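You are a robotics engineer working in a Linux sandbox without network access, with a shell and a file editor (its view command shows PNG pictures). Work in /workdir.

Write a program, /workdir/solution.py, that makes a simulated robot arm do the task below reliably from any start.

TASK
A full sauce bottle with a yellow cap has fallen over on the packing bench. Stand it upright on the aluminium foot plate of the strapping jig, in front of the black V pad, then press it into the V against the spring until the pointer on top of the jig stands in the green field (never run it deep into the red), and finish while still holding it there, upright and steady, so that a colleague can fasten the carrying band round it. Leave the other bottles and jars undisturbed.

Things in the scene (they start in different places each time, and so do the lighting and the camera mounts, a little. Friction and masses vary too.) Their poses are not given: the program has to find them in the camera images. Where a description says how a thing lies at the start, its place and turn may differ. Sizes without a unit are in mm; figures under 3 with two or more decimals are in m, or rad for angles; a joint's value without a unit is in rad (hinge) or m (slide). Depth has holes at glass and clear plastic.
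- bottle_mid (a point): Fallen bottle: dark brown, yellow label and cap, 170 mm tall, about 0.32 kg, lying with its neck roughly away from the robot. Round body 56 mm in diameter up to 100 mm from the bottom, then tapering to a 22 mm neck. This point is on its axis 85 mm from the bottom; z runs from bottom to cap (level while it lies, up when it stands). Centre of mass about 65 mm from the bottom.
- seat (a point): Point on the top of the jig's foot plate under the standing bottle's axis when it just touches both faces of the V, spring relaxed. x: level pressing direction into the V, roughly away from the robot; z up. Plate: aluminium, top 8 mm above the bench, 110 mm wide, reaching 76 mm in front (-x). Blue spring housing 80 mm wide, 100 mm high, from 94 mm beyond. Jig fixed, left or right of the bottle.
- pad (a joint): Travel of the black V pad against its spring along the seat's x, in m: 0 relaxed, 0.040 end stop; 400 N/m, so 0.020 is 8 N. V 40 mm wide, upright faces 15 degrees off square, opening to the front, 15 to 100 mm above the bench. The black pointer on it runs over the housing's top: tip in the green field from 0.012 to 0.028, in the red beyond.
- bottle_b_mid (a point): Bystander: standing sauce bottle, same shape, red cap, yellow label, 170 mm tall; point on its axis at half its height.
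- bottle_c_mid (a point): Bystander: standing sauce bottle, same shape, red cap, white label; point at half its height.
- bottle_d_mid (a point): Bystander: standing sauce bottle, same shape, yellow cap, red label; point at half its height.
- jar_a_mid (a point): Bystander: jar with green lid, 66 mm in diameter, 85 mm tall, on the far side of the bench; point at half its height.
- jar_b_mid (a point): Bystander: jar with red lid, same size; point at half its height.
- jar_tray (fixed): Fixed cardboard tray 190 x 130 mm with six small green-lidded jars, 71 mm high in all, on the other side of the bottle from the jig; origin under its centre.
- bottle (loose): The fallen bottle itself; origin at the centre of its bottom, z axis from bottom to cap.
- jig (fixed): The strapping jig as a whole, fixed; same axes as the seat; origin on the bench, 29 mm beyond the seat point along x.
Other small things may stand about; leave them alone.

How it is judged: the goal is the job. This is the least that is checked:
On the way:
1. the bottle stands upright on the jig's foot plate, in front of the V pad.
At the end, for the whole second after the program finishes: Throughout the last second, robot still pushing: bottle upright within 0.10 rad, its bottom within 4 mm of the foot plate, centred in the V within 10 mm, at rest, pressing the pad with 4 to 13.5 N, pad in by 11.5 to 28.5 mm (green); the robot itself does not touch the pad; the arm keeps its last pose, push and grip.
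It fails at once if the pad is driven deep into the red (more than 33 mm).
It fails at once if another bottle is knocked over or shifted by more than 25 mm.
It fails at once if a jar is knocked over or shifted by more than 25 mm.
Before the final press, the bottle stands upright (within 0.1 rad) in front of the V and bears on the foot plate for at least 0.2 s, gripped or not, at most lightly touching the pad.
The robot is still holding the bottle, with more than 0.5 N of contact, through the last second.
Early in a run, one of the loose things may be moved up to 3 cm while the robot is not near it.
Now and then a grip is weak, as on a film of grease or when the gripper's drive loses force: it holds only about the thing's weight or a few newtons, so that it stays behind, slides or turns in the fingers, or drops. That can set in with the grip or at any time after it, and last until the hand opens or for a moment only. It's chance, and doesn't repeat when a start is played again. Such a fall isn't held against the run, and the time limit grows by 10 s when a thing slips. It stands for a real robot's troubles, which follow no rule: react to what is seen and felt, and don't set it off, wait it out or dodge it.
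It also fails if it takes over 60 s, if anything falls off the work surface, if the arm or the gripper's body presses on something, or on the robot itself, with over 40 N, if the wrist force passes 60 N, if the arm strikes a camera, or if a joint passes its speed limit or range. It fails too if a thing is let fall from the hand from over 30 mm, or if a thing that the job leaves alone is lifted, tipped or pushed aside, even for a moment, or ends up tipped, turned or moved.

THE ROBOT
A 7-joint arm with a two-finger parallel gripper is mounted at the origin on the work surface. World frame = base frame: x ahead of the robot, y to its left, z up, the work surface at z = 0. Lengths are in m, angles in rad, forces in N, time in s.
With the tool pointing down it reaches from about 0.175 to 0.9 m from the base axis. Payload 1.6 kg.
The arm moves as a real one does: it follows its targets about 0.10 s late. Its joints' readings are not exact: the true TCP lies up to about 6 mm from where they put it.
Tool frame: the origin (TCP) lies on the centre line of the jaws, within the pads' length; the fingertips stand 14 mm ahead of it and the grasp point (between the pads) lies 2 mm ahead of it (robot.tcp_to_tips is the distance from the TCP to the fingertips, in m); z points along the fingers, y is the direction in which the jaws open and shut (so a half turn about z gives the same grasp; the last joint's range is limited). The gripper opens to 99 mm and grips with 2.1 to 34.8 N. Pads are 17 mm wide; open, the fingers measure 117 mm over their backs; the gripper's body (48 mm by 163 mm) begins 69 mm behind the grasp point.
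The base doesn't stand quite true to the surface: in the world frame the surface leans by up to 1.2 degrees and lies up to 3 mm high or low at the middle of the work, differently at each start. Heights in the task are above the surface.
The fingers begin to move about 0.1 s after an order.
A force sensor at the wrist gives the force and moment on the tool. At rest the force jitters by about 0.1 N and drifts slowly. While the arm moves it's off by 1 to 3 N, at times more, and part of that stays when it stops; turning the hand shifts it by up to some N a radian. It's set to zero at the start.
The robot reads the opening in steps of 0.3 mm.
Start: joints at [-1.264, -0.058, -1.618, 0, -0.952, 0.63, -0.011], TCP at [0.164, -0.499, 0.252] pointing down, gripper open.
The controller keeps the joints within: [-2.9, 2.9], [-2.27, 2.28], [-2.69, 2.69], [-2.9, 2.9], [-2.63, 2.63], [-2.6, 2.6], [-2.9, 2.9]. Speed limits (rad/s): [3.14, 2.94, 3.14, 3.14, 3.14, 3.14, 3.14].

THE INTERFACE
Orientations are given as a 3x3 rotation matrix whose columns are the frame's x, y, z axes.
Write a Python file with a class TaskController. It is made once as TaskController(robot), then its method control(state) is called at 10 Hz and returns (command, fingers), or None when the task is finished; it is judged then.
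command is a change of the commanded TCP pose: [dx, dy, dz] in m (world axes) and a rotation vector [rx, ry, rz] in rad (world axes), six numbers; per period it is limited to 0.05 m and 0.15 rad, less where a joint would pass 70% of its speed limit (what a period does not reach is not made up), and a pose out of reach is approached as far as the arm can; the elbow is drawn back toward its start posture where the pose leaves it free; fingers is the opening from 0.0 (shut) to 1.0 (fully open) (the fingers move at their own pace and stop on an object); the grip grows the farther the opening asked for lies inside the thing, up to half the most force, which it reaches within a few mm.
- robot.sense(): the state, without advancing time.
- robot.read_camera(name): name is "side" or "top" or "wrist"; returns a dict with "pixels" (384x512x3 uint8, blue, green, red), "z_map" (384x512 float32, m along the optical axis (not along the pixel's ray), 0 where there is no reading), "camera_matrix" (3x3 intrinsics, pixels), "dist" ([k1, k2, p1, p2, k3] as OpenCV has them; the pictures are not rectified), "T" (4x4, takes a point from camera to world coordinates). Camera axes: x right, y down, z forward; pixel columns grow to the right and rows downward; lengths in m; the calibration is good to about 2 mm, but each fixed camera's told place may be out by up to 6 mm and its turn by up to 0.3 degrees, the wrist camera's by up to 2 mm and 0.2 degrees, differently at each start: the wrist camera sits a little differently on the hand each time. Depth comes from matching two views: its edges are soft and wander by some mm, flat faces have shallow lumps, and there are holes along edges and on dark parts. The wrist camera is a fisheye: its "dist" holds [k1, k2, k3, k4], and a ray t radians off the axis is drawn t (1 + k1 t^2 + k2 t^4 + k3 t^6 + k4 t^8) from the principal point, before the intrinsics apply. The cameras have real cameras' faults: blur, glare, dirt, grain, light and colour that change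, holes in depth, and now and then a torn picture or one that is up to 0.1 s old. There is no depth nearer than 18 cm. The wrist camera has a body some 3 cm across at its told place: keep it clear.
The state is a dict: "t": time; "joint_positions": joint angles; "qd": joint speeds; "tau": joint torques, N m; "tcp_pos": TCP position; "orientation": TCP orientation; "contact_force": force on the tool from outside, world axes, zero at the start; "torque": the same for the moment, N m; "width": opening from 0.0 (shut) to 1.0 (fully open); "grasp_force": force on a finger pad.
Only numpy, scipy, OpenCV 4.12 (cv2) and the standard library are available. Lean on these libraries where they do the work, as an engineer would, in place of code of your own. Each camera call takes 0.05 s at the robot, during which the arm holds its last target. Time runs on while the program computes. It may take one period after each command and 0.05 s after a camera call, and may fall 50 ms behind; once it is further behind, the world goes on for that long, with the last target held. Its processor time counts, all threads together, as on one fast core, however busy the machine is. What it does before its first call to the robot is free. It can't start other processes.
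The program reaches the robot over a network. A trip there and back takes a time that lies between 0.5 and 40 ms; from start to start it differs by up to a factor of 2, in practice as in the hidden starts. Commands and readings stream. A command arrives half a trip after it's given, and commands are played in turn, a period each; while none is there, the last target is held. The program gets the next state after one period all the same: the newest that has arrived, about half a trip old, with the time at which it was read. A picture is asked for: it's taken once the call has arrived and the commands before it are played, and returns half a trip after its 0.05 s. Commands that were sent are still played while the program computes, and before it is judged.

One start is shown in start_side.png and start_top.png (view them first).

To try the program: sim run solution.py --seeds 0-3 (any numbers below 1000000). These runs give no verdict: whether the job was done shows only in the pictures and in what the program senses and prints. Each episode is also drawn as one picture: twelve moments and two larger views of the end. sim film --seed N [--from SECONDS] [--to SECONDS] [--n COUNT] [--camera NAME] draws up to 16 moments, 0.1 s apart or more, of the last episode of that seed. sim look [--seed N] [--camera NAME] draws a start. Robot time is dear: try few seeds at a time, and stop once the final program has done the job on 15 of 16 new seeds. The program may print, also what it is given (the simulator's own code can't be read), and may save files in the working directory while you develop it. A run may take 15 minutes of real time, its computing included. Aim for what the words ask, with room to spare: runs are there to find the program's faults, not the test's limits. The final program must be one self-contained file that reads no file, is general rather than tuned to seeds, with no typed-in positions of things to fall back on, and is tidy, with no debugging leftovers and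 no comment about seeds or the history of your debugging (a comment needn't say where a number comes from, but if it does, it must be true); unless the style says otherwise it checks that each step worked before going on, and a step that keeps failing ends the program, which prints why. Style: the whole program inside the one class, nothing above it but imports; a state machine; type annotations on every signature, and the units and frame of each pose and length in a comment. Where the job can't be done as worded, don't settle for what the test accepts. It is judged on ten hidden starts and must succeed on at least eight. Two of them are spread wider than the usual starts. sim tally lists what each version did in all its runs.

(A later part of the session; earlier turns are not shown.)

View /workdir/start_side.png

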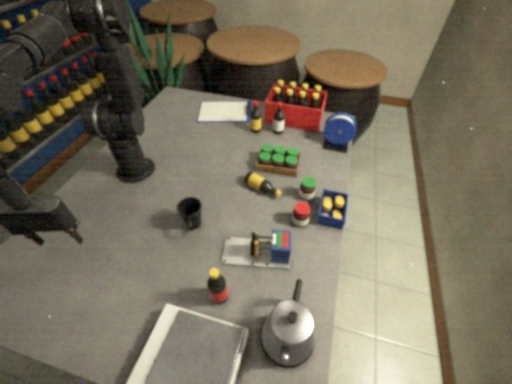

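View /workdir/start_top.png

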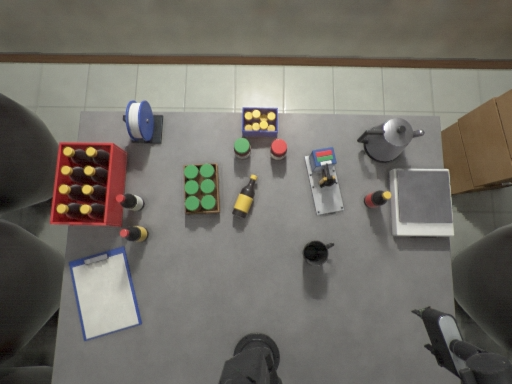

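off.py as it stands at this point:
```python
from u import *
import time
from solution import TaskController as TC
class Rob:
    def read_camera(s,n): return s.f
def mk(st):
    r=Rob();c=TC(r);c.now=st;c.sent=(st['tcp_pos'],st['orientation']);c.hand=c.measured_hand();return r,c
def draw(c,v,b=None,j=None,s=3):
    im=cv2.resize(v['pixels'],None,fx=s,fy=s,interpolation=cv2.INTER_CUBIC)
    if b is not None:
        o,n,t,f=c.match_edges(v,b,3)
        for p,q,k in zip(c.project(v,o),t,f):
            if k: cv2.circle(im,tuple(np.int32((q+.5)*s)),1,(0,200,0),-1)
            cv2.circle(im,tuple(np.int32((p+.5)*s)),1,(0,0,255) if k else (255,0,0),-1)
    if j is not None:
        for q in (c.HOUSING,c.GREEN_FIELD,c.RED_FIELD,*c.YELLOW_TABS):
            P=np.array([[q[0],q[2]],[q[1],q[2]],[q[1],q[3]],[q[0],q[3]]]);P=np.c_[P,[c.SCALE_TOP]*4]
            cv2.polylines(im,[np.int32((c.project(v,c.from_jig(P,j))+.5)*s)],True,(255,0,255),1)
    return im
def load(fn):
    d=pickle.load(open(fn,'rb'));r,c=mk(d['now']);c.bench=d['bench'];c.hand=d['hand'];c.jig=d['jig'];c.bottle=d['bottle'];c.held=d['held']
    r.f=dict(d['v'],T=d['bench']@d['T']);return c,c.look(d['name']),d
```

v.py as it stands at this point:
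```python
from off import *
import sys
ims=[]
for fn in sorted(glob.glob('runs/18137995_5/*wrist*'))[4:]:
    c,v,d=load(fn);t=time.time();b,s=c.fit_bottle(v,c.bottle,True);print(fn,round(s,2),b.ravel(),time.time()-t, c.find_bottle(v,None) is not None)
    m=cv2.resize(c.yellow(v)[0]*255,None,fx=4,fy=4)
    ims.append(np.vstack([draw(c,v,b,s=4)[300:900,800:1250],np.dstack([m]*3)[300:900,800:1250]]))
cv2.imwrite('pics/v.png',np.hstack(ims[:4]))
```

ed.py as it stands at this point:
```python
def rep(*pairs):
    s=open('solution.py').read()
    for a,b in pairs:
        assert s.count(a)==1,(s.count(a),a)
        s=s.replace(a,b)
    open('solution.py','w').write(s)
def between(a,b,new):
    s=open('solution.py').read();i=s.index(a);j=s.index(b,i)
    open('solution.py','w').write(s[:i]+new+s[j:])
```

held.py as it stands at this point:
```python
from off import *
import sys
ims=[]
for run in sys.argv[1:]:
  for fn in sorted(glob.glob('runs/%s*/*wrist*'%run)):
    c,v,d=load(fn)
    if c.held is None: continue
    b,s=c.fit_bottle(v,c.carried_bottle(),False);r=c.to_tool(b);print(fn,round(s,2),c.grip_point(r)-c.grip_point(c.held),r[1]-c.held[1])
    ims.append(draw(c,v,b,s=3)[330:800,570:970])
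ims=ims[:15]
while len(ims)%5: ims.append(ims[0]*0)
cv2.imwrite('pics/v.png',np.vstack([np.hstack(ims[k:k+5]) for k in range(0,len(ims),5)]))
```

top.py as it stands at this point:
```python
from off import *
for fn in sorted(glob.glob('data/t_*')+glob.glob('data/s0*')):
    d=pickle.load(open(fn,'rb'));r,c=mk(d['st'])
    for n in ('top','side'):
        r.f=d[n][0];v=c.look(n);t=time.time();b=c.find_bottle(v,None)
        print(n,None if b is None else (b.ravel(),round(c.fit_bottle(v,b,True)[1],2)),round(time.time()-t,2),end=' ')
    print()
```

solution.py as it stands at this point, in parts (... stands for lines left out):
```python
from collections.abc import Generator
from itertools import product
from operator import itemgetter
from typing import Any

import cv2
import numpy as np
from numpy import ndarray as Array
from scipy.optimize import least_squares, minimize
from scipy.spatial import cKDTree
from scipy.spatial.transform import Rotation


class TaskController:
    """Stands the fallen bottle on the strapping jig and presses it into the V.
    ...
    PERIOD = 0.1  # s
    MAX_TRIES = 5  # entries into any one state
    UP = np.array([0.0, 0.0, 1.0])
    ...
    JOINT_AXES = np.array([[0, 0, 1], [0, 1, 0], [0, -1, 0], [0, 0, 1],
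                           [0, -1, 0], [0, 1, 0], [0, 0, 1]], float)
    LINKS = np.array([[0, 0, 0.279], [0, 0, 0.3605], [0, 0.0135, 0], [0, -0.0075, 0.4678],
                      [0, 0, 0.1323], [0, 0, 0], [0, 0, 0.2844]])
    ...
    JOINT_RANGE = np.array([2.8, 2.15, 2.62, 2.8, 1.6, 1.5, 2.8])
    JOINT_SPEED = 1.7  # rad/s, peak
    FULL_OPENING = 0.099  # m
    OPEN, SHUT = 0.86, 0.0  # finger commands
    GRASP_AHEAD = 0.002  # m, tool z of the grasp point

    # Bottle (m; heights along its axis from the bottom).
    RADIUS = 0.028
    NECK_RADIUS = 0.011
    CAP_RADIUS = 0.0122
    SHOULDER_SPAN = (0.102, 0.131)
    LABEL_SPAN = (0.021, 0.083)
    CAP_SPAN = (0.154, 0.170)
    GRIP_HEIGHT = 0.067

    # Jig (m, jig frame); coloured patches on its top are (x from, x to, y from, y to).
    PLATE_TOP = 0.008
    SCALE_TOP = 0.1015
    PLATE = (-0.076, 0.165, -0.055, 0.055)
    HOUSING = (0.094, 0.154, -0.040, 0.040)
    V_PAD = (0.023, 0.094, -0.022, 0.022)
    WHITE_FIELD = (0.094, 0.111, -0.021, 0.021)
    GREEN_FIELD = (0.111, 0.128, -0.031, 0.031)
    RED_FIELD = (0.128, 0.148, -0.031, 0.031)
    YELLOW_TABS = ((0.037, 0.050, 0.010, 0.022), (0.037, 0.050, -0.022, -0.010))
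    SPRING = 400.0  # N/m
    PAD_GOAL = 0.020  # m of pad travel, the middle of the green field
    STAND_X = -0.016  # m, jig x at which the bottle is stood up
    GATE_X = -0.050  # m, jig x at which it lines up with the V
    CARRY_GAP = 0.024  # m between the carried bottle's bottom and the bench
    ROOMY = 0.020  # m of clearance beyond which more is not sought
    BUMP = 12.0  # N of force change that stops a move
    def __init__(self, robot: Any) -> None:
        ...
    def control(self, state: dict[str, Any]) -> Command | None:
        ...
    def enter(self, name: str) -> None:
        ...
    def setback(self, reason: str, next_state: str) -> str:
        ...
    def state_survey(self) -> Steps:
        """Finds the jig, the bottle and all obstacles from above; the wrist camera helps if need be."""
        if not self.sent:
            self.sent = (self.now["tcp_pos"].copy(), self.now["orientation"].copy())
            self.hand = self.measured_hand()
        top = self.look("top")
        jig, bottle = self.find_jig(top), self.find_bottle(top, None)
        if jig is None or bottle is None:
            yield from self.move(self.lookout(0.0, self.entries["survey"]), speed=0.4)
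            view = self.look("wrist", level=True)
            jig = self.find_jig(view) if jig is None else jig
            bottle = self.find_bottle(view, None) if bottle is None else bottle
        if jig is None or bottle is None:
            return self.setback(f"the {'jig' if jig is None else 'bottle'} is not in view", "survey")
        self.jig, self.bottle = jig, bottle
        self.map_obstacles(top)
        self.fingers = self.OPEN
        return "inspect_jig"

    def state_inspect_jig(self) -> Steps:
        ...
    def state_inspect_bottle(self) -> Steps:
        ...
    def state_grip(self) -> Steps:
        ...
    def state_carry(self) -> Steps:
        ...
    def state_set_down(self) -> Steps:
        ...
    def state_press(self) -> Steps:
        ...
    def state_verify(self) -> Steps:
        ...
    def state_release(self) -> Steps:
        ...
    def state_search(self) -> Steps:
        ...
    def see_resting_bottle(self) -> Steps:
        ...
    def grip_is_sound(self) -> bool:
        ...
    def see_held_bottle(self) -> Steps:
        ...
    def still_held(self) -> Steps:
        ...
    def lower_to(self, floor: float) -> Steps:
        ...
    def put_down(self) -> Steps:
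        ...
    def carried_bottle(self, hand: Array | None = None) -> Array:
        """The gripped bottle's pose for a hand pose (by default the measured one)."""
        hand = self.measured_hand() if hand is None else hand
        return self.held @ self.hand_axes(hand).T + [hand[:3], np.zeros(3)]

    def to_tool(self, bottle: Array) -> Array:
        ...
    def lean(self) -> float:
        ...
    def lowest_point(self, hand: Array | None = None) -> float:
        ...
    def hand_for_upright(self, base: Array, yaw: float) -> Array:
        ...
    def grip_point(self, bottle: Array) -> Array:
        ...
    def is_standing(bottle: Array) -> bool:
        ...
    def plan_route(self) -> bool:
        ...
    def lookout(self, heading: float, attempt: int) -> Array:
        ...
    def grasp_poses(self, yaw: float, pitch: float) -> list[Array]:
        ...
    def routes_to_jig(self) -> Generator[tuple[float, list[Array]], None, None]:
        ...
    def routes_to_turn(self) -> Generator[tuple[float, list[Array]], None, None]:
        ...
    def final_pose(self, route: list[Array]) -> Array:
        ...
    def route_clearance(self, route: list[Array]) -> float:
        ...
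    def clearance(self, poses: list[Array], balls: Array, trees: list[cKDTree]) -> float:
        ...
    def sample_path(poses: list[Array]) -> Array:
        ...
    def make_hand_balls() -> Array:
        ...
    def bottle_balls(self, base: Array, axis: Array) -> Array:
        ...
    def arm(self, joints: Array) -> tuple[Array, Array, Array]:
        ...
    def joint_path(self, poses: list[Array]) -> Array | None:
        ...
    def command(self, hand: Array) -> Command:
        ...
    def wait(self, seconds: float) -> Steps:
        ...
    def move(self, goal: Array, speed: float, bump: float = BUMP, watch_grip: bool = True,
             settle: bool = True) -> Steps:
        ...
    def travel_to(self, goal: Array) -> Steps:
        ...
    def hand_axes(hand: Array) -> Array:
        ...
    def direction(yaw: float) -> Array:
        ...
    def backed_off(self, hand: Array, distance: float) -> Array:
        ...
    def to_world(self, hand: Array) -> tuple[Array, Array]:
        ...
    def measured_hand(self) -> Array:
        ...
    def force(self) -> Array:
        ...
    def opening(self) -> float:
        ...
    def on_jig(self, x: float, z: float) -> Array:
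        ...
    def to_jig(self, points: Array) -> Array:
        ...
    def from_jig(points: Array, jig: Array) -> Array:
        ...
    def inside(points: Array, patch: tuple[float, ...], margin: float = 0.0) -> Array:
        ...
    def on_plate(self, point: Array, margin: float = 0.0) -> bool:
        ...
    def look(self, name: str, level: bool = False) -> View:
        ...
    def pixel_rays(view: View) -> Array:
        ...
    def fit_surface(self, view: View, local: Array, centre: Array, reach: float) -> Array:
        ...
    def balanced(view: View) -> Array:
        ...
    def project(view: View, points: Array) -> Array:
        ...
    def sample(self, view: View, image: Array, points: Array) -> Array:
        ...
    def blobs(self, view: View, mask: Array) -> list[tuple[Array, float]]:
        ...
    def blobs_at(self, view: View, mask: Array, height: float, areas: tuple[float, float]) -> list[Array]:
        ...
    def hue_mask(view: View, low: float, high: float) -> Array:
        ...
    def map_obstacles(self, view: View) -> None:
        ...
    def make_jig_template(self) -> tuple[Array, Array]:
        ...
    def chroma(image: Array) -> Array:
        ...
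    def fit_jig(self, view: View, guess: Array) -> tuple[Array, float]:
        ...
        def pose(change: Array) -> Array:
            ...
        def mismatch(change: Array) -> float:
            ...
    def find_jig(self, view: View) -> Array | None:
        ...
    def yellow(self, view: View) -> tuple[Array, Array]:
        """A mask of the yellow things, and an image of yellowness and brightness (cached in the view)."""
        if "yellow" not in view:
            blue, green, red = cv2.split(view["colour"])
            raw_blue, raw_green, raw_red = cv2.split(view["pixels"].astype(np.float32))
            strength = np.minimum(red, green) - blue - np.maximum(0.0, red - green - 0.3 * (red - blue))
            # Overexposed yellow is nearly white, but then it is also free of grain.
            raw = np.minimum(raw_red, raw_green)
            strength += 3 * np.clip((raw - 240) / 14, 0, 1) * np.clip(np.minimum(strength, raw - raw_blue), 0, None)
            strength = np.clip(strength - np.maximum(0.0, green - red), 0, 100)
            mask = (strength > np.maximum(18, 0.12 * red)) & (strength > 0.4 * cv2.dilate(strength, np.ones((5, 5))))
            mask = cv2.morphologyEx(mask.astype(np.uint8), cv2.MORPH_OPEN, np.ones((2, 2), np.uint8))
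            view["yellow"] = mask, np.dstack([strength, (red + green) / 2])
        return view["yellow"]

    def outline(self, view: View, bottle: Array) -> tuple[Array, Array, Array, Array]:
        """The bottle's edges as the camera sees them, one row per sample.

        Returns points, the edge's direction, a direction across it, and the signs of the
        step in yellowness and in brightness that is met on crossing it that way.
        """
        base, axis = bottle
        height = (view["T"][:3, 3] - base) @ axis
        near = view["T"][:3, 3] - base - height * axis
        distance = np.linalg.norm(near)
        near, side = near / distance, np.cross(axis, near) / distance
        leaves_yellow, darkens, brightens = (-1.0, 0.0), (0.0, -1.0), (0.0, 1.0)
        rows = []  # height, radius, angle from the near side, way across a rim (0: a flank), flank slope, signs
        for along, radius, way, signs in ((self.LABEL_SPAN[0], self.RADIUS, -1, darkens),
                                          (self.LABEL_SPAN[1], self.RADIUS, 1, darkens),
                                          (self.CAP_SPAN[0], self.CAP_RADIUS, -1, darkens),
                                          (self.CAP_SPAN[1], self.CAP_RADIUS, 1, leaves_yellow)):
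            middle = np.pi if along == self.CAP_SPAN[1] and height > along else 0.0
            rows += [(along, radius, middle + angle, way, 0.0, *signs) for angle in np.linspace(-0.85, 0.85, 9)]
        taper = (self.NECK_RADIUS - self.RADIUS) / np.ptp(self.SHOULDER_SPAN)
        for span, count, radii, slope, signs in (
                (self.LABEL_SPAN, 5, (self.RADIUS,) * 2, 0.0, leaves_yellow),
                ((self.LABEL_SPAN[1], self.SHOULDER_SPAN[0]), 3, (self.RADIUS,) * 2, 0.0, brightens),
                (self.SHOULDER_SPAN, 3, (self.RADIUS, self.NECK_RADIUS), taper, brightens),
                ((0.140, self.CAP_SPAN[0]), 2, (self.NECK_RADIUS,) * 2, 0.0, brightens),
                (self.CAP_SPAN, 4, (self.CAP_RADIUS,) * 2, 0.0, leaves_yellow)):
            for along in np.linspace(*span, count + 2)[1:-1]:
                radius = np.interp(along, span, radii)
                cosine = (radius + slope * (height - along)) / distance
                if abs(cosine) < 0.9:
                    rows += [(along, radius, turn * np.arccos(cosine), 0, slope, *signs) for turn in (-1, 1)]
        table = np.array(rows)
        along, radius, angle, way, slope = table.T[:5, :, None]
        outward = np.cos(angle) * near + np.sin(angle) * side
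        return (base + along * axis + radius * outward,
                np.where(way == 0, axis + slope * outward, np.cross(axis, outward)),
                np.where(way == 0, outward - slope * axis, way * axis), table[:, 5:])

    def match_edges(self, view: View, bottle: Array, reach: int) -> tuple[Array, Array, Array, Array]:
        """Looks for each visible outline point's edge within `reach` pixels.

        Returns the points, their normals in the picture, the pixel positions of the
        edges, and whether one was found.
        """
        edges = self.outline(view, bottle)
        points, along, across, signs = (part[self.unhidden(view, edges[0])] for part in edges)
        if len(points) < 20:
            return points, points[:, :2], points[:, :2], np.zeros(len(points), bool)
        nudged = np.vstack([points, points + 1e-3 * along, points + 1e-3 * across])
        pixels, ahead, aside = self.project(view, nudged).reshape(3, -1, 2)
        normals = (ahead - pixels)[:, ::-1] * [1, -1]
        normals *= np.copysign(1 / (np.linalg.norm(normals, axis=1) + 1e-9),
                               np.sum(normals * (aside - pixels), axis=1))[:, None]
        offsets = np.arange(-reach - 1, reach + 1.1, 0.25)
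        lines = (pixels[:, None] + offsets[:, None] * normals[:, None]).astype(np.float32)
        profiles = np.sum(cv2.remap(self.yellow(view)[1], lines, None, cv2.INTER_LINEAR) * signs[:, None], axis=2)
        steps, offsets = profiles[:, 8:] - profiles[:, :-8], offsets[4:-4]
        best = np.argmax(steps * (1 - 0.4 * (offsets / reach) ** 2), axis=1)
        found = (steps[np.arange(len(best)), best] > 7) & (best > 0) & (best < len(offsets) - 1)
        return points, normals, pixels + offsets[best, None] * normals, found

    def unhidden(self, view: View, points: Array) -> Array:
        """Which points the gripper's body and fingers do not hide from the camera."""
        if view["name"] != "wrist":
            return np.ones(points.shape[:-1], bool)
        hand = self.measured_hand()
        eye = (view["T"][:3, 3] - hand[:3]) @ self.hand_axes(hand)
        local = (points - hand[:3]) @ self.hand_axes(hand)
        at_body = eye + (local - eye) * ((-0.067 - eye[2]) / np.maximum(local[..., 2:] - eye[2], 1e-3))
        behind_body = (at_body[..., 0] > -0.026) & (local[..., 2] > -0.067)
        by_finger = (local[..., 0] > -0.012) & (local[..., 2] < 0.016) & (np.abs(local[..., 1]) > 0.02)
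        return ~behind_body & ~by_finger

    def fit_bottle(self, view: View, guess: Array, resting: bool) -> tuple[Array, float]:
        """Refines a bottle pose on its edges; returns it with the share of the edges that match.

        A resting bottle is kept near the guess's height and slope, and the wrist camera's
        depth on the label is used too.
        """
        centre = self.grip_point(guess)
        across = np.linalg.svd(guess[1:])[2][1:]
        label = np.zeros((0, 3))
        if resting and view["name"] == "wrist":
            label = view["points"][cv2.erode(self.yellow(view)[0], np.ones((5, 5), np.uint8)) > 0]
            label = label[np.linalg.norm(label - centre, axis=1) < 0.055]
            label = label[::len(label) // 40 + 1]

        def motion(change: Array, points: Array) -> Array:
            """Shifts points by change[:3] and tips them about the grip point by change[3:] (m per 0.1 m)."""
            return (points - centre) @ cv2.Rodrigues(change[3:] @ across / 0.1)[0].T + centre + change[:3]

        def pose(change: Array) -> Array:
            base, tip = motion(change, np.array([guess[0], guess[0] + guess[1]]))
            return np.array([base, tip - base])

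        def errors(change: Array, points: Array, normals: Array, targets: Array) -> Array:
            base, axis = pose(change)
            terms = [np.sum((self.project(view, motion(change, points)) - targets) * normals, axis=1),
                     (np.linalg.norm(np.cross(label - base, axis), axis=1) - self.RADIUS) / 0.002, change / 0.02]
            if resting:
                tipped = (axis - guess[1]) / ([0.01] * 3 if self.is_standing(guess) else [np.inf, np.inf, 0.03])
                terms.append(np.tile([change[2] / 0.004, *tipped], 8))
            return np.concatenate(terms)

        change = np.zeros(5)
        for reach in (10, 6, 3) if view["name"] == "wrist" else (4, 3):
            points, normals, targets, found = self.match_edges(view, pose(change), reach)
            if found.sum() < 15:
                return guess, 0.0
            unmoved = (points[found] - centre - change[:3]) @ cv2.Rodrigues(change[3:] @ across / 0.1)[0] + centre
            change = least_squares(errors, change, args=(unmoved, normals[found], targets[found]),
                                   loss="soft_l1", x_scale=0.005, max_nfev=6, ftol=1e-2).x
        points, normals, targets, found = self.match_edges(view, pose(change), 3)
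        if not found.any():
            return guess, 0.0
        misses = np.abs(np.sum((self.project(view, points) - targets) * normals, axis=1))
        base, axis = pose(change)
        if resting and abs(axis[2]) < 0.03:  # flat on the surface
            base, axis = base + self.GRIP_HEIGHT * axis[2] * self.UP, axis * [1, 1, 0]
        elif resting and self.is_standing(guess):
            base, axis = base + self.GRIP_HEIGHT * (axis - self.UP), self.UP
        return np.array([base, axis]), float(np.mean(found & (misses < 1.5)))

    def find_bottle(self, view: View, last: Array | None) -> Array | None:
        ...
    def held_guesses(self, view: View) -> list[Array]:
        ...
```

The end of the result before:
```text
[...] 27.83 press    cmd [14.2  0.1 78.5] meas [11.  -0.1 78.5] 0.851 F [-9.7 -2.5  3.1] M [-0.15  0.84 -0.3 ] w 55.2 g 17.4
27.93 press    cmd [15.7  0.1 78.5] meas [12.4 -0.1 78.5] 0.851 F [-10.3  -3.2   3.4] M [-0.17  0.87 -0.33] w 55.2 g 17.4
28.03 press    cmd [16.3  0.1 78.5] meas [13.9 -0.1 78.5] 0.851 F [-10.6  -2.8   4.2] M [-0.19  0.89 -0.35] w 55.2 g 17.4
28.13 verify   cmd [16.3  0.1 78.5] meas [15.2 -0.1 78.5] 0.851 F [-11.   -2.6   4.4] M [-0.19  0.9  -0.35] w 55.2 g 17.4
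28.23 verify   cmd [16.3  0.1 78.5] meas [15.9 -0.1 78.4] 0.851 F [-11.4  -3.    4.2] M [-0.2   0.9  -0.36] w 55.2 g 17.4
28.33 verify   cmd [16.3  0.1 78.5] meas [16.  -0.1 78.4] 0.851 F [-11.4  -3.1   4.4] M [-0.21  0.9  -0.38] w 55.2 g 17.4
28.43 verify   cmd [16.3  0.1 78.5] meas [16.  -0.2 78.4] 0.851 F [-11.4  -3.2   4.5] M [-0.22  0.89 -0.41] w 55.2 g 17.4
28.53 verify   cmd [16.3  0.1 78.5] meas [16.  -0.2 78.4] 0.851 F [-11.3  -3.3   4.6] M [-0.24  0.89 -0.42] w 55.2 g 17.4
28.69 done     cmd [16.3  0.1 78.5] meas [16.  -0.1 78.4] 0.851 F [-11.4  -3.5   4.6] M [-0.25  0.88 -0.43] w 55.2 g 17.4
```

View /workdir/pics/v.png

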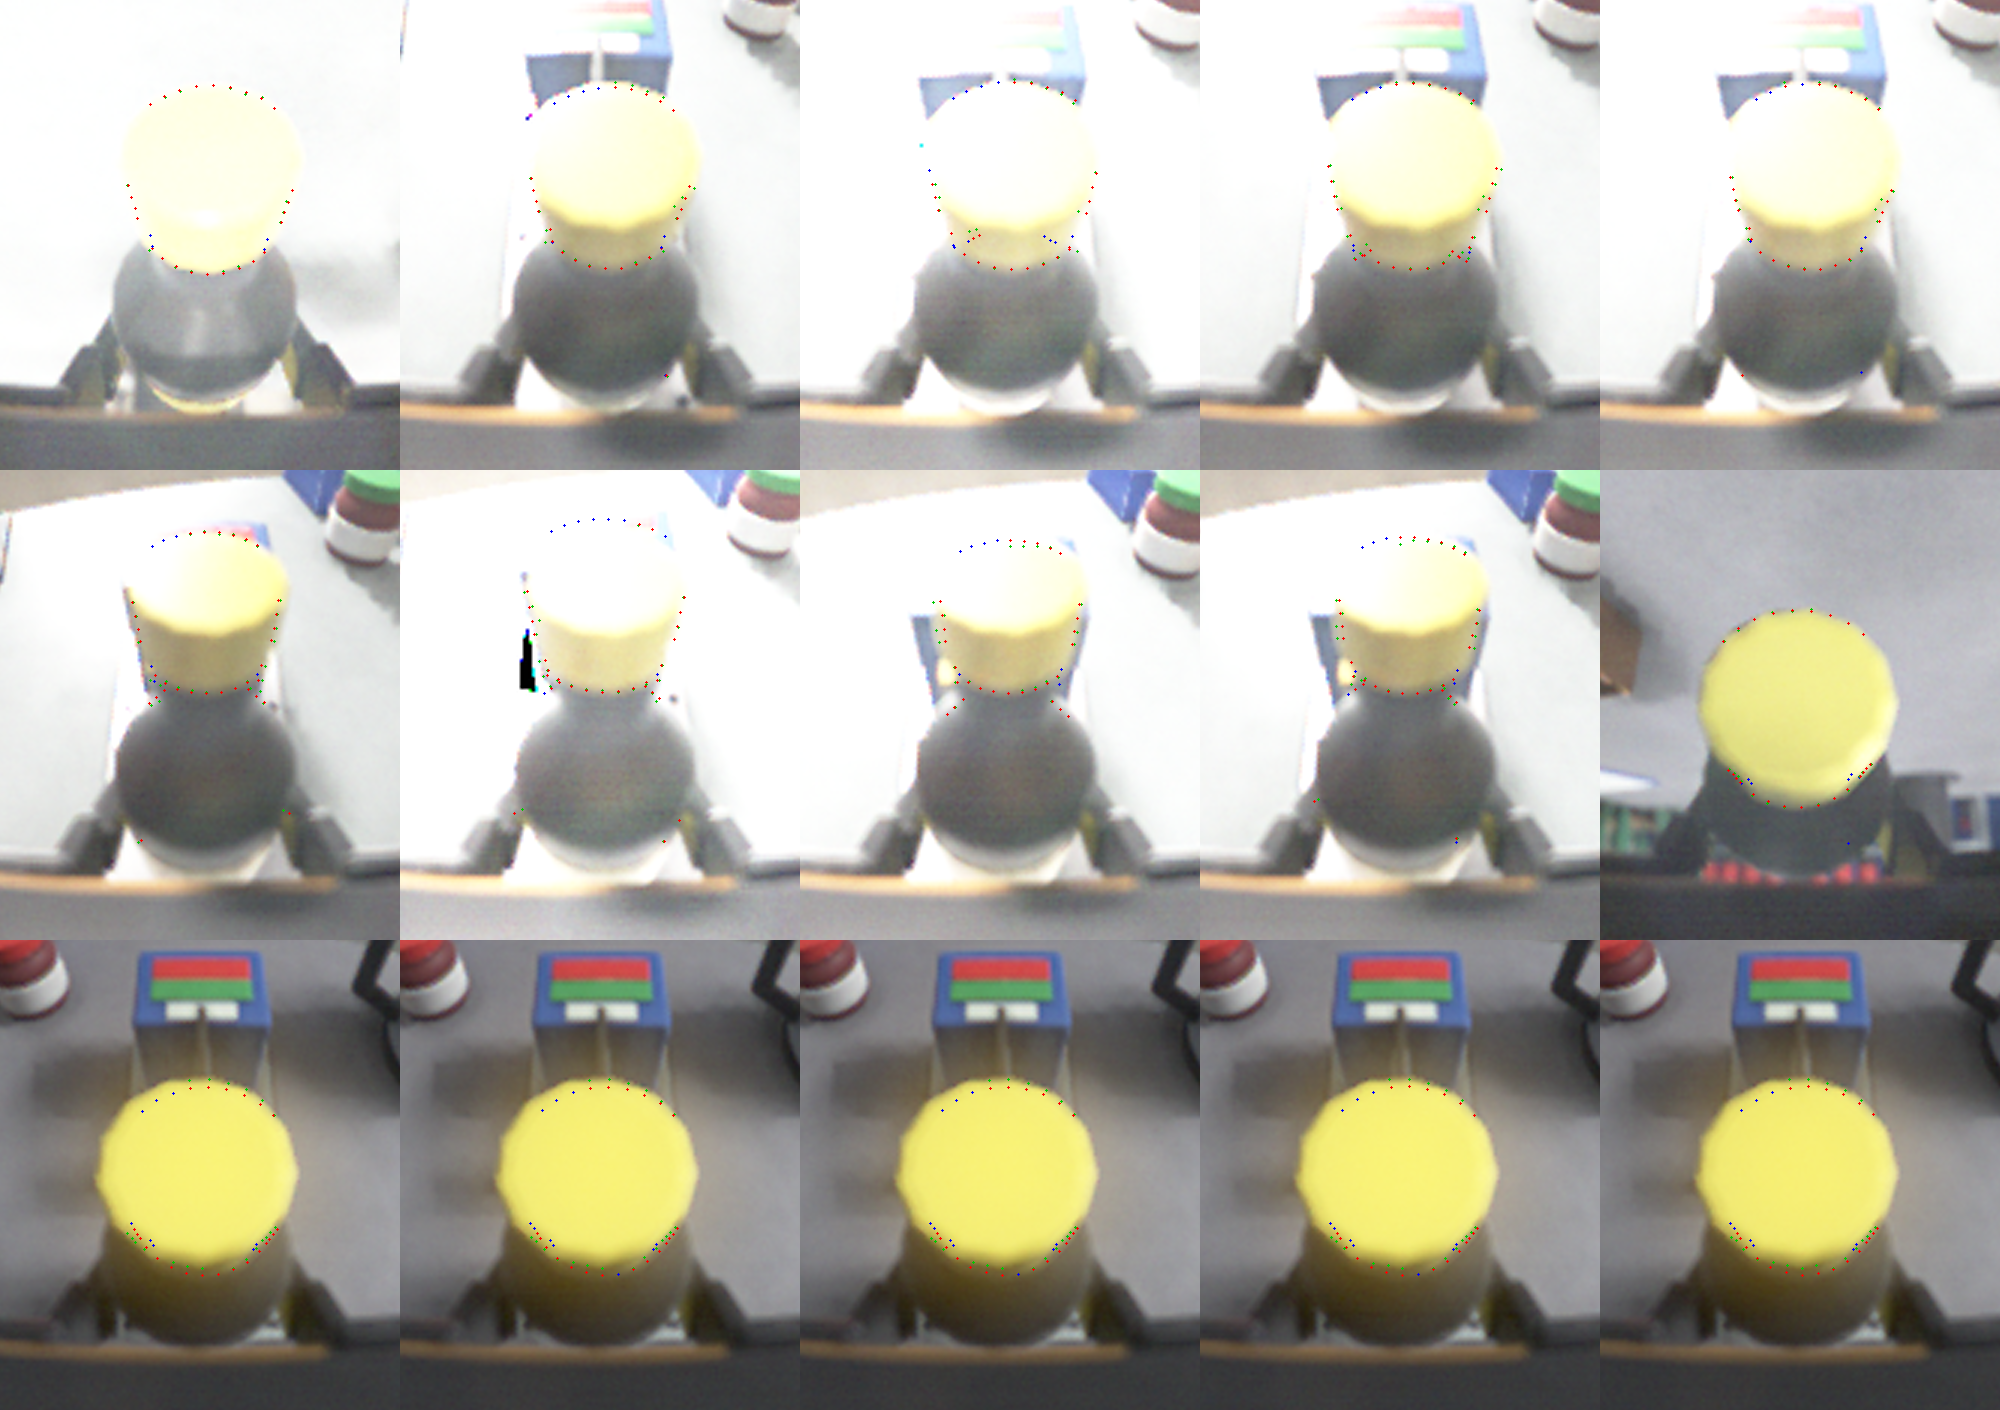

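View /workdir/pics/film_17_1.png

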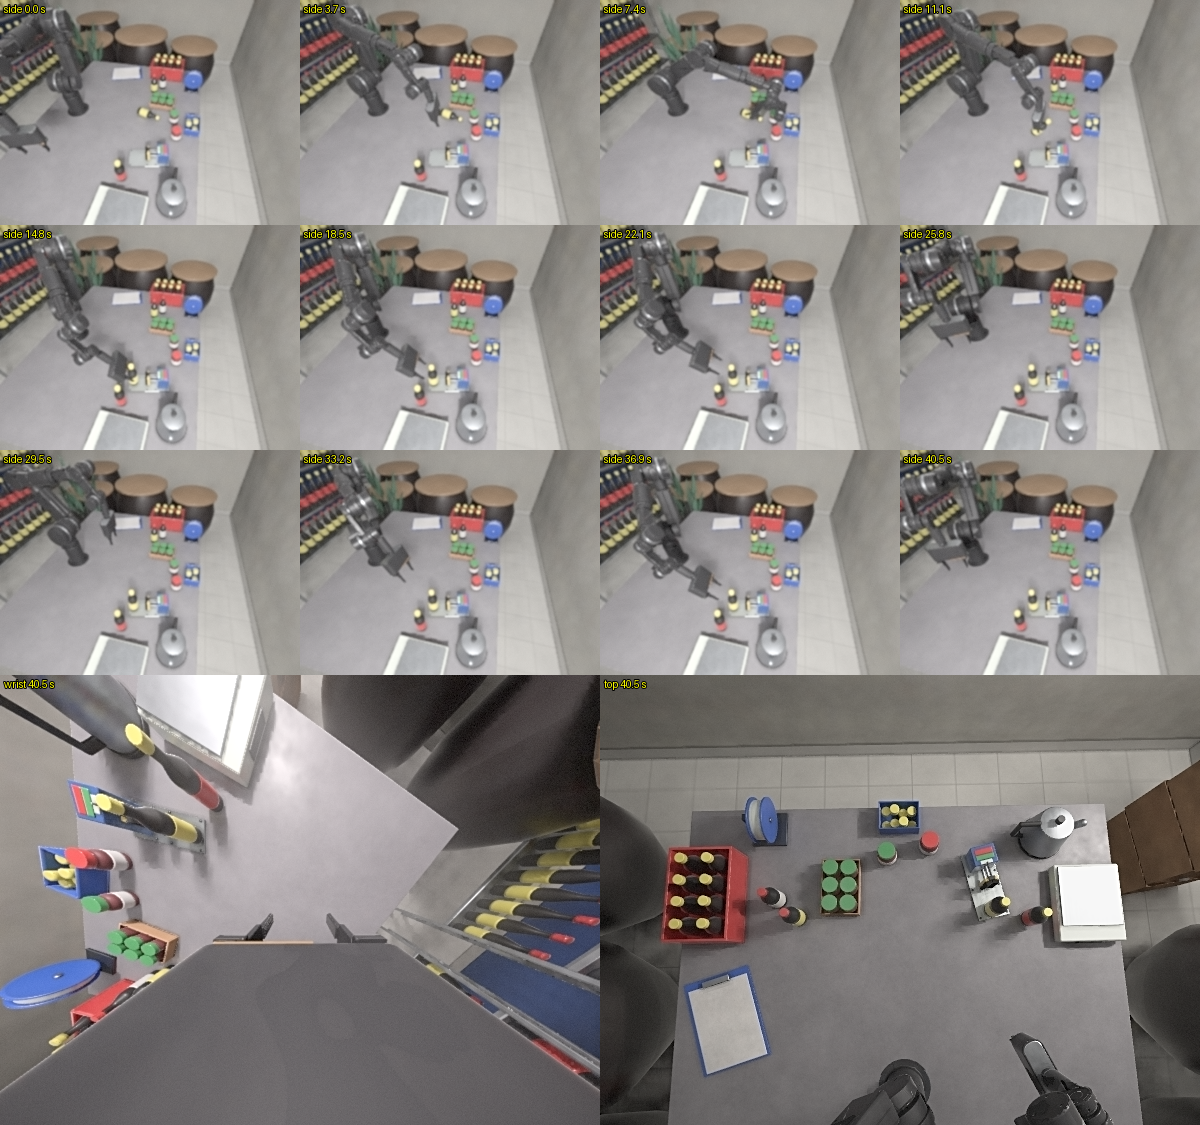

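```bash
cd /workdir; cat > v.py <<'E'
from off import *
ims=[]
for fn in sorted(glob.glob('runs/18338990*/*inspect_bottle_wrist*'))[:2]:
    c,v,d=load(fn);b=c.find_bottle(v,None);print(b)
    a,s=np.meshgrid(np.arange(900,-50,-1)*.0002,np.arange(-200,200)*.0002,indexing='ij')
    side=np.cross(c.UP,b[1]);P=b[0]+a[...,None]*b[1]+s[...,None]*side
    uv=c.project(v,P.reshape(-1,3)).reshape(950,400,2).astype('f4');im=cv2.remap(v['pixels'],uv,None,cv2.INTER_CUBIC)
    g=im.astype('f4').mean(2)
    for h in range(88,170,4):
        row=cv2.GaussianBlur(g[900-h*5][None],(0,0),3)[0];dd=abs(np.gradient(row));l=np.argmax(dd[20:165])+20;r=235+np.argmax(dd[235:380]);print(h,(r-l)*.1,end=' | ')
    print()
    im[::50,::5]=0;im[::5,::50]=0;ims.append(im)
cv2.imwrite('pics/v.png',np.hstack(ims))
E
python3 v.py
```

View /workdir/pics/v.png

```text
[[ 0.5172  0.0545  0.0283]
 [ 0.9591 -0.2832  0.    ]]
88 26.6 | 92 26.700000000000003 | 96 26.8 | 100 26.3 | 104 25.5 | 108 17.0 | 112 22.700000000000003 | 116 19.0 | 120 16.7 | 124 13.5 | 128 11.600000000000001 | 132 10.600000000000001 | 136 9.1 | 140 9.3 | 144 9.0 | 148 9.1 | 152 9.5 | 156 11.700000000000001 | 160 11.4 | 164 11.100000000000001 | 168 11.0 | 
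[[ 0.5174  0.0549  0.0281]
 [ 0.9582 -0.2861 -0.    ]]
88 26.400000000000002 | 92 26.6 | 96 26.5 | 100 26.200000000000003 | 104 16.5 | 108 20.0 | 112 22.700000000000003 | 116 18.8 | 120 17.6 | 124 14.0 | 128 11.700000000000001 | 132 10.600000000000001 | 136 9.200000000000001 | 140 9.1 | 144 9.200000000000001 | 148 9.200000000000001 | 152 9.3 | 156 11.600000000000001 | 160 10.700000000000001 | 164 10.600000000000001 | 168 10.3 |
```

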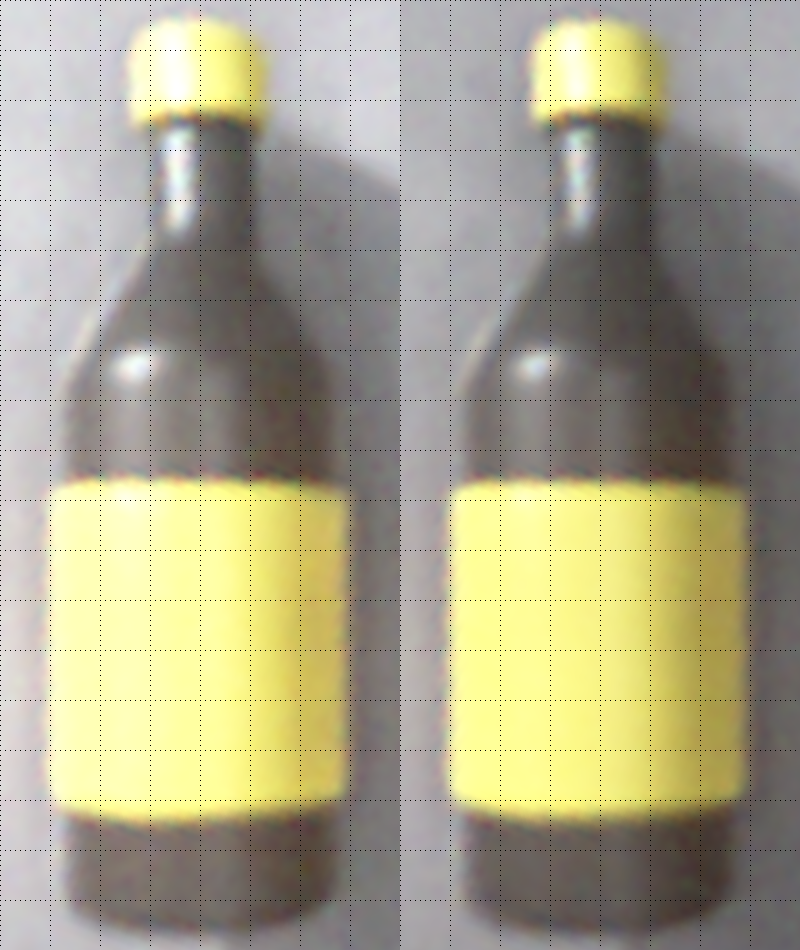

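```bash
cd /workdir; export OMP_NUM_THREADS=1 OPENBLAS_NUM_THREADS=1; python3 - <<'E'
from ed import *
between('''        rows = []  # height, radius''','''    def match_edges''','''        rows = []  # height, radius, angle from the near side, way across a rim (0: a flank), flank slope, signs
        for along, radius, way, signs in ((self.LABEL_SPAN[0], self.RADIUS, -1, darkens),
                                          (self.LABEL_SPAN[1], self.RADIUS, 1, darkens),
                                          (self.CAP_SPAN[0], self.CAP_RADIUS, -1, darkens),
                                          (self.CAP_SPAN[1], self.CAP_RADIUS, 1, leaves_yellow)):
            facing = np.arccos(min(radius / distance, 1.0))
            if along == self.CAP_SPAN[1] and height > along:  # the cap's top is seen, so its far rim is the edge
                angles = np.linspace(facing + 0.2, 2 * np.pi - facing - 0.2, 16)
            else:
                angles = np.linspace(-0.65, 0.65, 8 if facing > 0.7 else 0) * facing
            rows += [(along, radius, angle, way, 0.0, *signs) for angle in angles]
        glass = np.r_[0.087, 0.093, np.linspace(0.100, 0.112, 8), 0.116, 0.122, 0.128, 0.141, 0.148]
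        flanks = [(along, self.RADIUS, 0.0, leaves_yellow) for along in np.linspace(*self.LABEL_SPAN, 8)[1:-1]]
        flanks += [(along, self.CAP_RADIUS, 0.0, leaves_yellow) for along in np.linspace(*self.CAP_SPAN, 6)[1:-1]]
        flanks += zip(glass, self.PROFILE(glass), self.PROFILE(glass, 1), [brightens] * len(glass))
        for along, radius, slope, signs in flanks:
            cosine = (radius + slope * (height - along)) / distance
            if abs(cosine) < 0.98:
                rows += [(along, radius, turn * np.arccos(cosine), 0, slope, *signs) for turn in (-1, 1)]
        table = np.array(rows).reshape(-1, 7)
        along, radius, angle, way, slope = table.T[:5, :, None]
        outward = np.cos(angle) * near + np.sin(angle) * side
        points = base + along * axis + radius * outward
        shown = self.unhidden(view, points)
        for level in self.CAP_SPAN if height > self.CAP_SPAN[1] else ():  # the cap hides what lies behind it
            crossing = radius * outward + (distance * near - radius * outward) * (level - along) / (height - along)
            shown &= (along[:, 0] >= self.CAP_SPAN[0]) | (np.linalg.norm(crossing, axis=1) > 1.1 * self.CAP_RADIUS)
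        directions = np.where(way == 0, axis + slope * outward, np.cross(axis, outward))
        crossings = np.where(way == 0, outward - slope * axis, way * axis)
        return points[shown], directions[shown], crossings[shown], table[shown, 5:]

''')
rep(('''        edges = self.outline(view, bottle)
        points, along, across, signs = (part[self.unhidden(view, edges[0])] for part in edges)
        if len(points) < 20:''','''        points, along, across, signs = self.outline(view, bottle)
        if len(points) < 16:'''),
('found.sum() < 15','found.sum() < 10'),
('''    NECK_RADIUS = 0.011
''',''),
('''    SHOULDER_SPAN = (0.102, 0.131)
''','''    PROFILE = PchipInterpolator([0.0, 0.100, 0.110, 0.120, 0.128, 0.136, 0.170],
                                [0.028, 0.028, 0.0247, 0.0182, 0.0132, 0.011, 0.011])  # radius by height
'''),
('from scipy.optimize','from scipy.interpolate import PchipInterpolator\nfrom scipy.optimize'),
('green - red), 0, 100)','green - red), 0, 140)'),
('''                terms.append(np.tile([change[2] / 0.004, *tipped], 8))
''','''                terms.append(np.tile([change[2] / 0.004, *tipped], 8))
            else:
                miss = np.cross(base - pads, axis)
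                terms.append(np.tile([*miss / 0.004, axis @ jaws / 0.02], 4))
'''),
('''        label = np.zeros((0, 3))
''','''        hand = self.measured_hand()
        pads, jaws = self.backed_off(hand, -self.GRASP_AHEAD)[:3], self.hand_axes(hand)[:, 1]
        label = np.zeros((0, 3))
'''),
('''        depth on the label is used too.
''','''        depth on the label is used too.  A gripped one is kept between the pads.
'''),
('(at_body[..., 0] > -0.026)','(at_body[..., 0] > -0.027)'),
('(local[..., 0] > -0.012) & (local[..., 2] < 0.016) & (np.abs(local[..., 1]) > 0.02)','(local[..., 0] > -0.012) & (local[..., 2] < 0.016) & (np.abs(local[..., 1]) > 0.022)'),
)
E
python3 held.py 18338782 18338990; python3 top.py | cut -c1-200
```

View /workdir/pics/v.png

```text
runs/18338782_192/08_carry_wrist.pkl 0.98 [-0.0003  0.     -0.0036] [-0.0032 -0.0027  0.0028]
runs/18338782_192/09_carry_wrist.pkl 0.7 [ 0.0007 -0.0005  0.0009] [-0.01   -0.0076  0.0089]
runs/18338782_192/10_set_down_wrist.pkl 0.7 [ 0.0018 -0.0004 -0.0045] [-0.0345  0.0009  0.0318]
runs/18338782_192/11_set_down_wrist.pkl 0.89 [ 0.0008 -0.0005 -0.0036] [-0.0224  0.0001  0.0203]
runs/18338782_192/12_release_wrist.pkl 0.86 [ 0.001  -0.0005 -0.0033] [-0.0252  0.0003  0.0229]
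runs/18338782_192/16_carry_wrist.pkl 0.75 [ 0.0017 -0.0006  0.    ] [-0.0025  0.0052  0.0029]
runs/18338782_192/17_set_down_wrist.pkl 0.62 [ 0.004  -0.0003  0.0017] [-0.0152  0.0047  0.0178]
runs/18338782_192/18_verify_wrist.pkl 0.69 [ 0.0031 -0.0004  0.0015] [-0.0115 -0.0004  0.0134]
runs/18338782_192/21_done_wrist.pkl 0.72 [ 0.003  -0.0004  0.0006] [-0.0111  0.002   0.0129]
runs/18338990_908/08_carry_wrist.pkl 0.97 [-0.0015  0.0013 -0.0021] [ 0.006  -0.0006 -0.0041]
runs/18338990_908/09_carry_wrist.pkl 0.82 [-0.0023  0.0013 -0.0018] [ 0.0109 -0.0002 -0.0074]
runs/18338990_908/10_carry_wrist.pkl 0.92 [-0.0083  0.0013  0.002 ] [ 0.0716 -0.0008 -0.0448]
runs/18338990_908/11_carry_wrist.pkl 0.82 [-0.0023  0.0013 -0.002 ] [ 0.0112 -0.0009 -0.0076]
runs/18338990_908/12_release_wrist.pkl 0.82 [-0.0021  0.0013 -0.0019] [ 0.0096 -0.0001 -0.0065]
runs/18338990_908/13_release_wrist.pkl 0.79 [-0.0025  0.0013 -0.0022] [ 0.0126 -0.0013 -0.0085]
runs/18338990_908/14_release_wrist.pkl 0.82 [-0.0022  0.0013 -0.0019] [ 0.0109 -0.0005 -0.0074]
top (array([ 0.433 , -0.0022,  0.0277,  0.9989,  0.0464, -0.    ]), 1.0) 0.07 side (array([ 0.4289, -0.0053,  0.0278,  0.9991,  0.0426,  0.    ]), 0.98) 0.08 
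top (array([ 0.4652, -0.0903,  0.0277,  0.996 ,  0.0896, -0.    ]), 1.0) 0.06 side (array([ 0.4689, -0.0886,  0.0279,  0.9944,  0.106 ,  0.    ]), 0.94) 0.06 
top (array([ 0.5598, -0.0285,  0.0277,  0.9718,  0.2356, -0.    ]), 0.99) 0.06 side (array([ 0.5616, -0.0308,  0.0279,  0.9667,  0.2558, -0.    ]), 0.95) 0.07 
top (array([ 0.4851,  0.0727,  0.0278,  0.9611, -0.2762, -0.    ]), 0.95) 0.06 side (array([ 0.4906,  0.0623,  0.0279,  0.9639, -0.2662,  0.    ]), 0.98) 0.07 
top (array([ 0.4445, -0.0265,  0.0277,  0.9996, -0.0267, -0.    ]), 1.0) 0.06 side (array([ 0.4476, -0.0318,  0.0281,  1.    , -0.0067,  0.    ]), 0.94) 0.07 
top (array([ 0.4485,  0.0427,  0.0278,  0.9957,  0.0929, -0.    ]), 1.0) 0.07 side (array([0.4485, 0.036 , 0.028 , 0.9898, 0.1425, 0.    ]), 0.98) 0.1 
top (array([ 0.5757, -0.0254,  0.0279,  0.9573, -0.289 , -0.    ]), 1.0) 0.07 side (array([ 0.573 , -0.0285,  0.0275,  0.9609, -0.2769, -0.    ]), 0.99) 0.08 
top (array([ 0.422 , -0.0178,  0.0277,  0.9863,  0.1649, -0.    ]), 1.0) 0.07 side (array([ 0.4279, -0.0139,  0.0282,  0.9826,  0.186 ,  0.    ]), 0.9) 0.07 
top (array([ 0.4626, -0.0853,  0.0278,  0.8884, -0.459 , -0.    ]), 1.0) 0.06 side (array([ 0.4627, -0.089 ,  0.0277,  0.8825, -0.4704,  0.    ]), 0.98) 0.06 
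top (array([ 0.4384, -0.0532,  0.0277,  0.9999, -0.0148, -0.    ]), 0.99) 0.07 side (array([ 0.4282, -0.053 ,  0.0278,  0.9999, -0.0143,  0.    ]), 1.0) 0.11 
top (array([ 0.5369,  0.0875,  0.0278,  0.9223,  0.3864, -0.    ]), 1.0) 0.07 side (array([ 0.537 ,  0.0854,  0.028 ,  0.9066,  0.4221, -0.    ]), 0.93) 0.08 
top (array([ 0.4529,  0.0599,  0.0277,  0.9034,  0.4287, -0.    ]), 0.99) 0.07 side (array([ 0.4625,  0.0523,  0.028 ,  0.8946,  0.4469, -0.    ]), 1.0) 0.1
```

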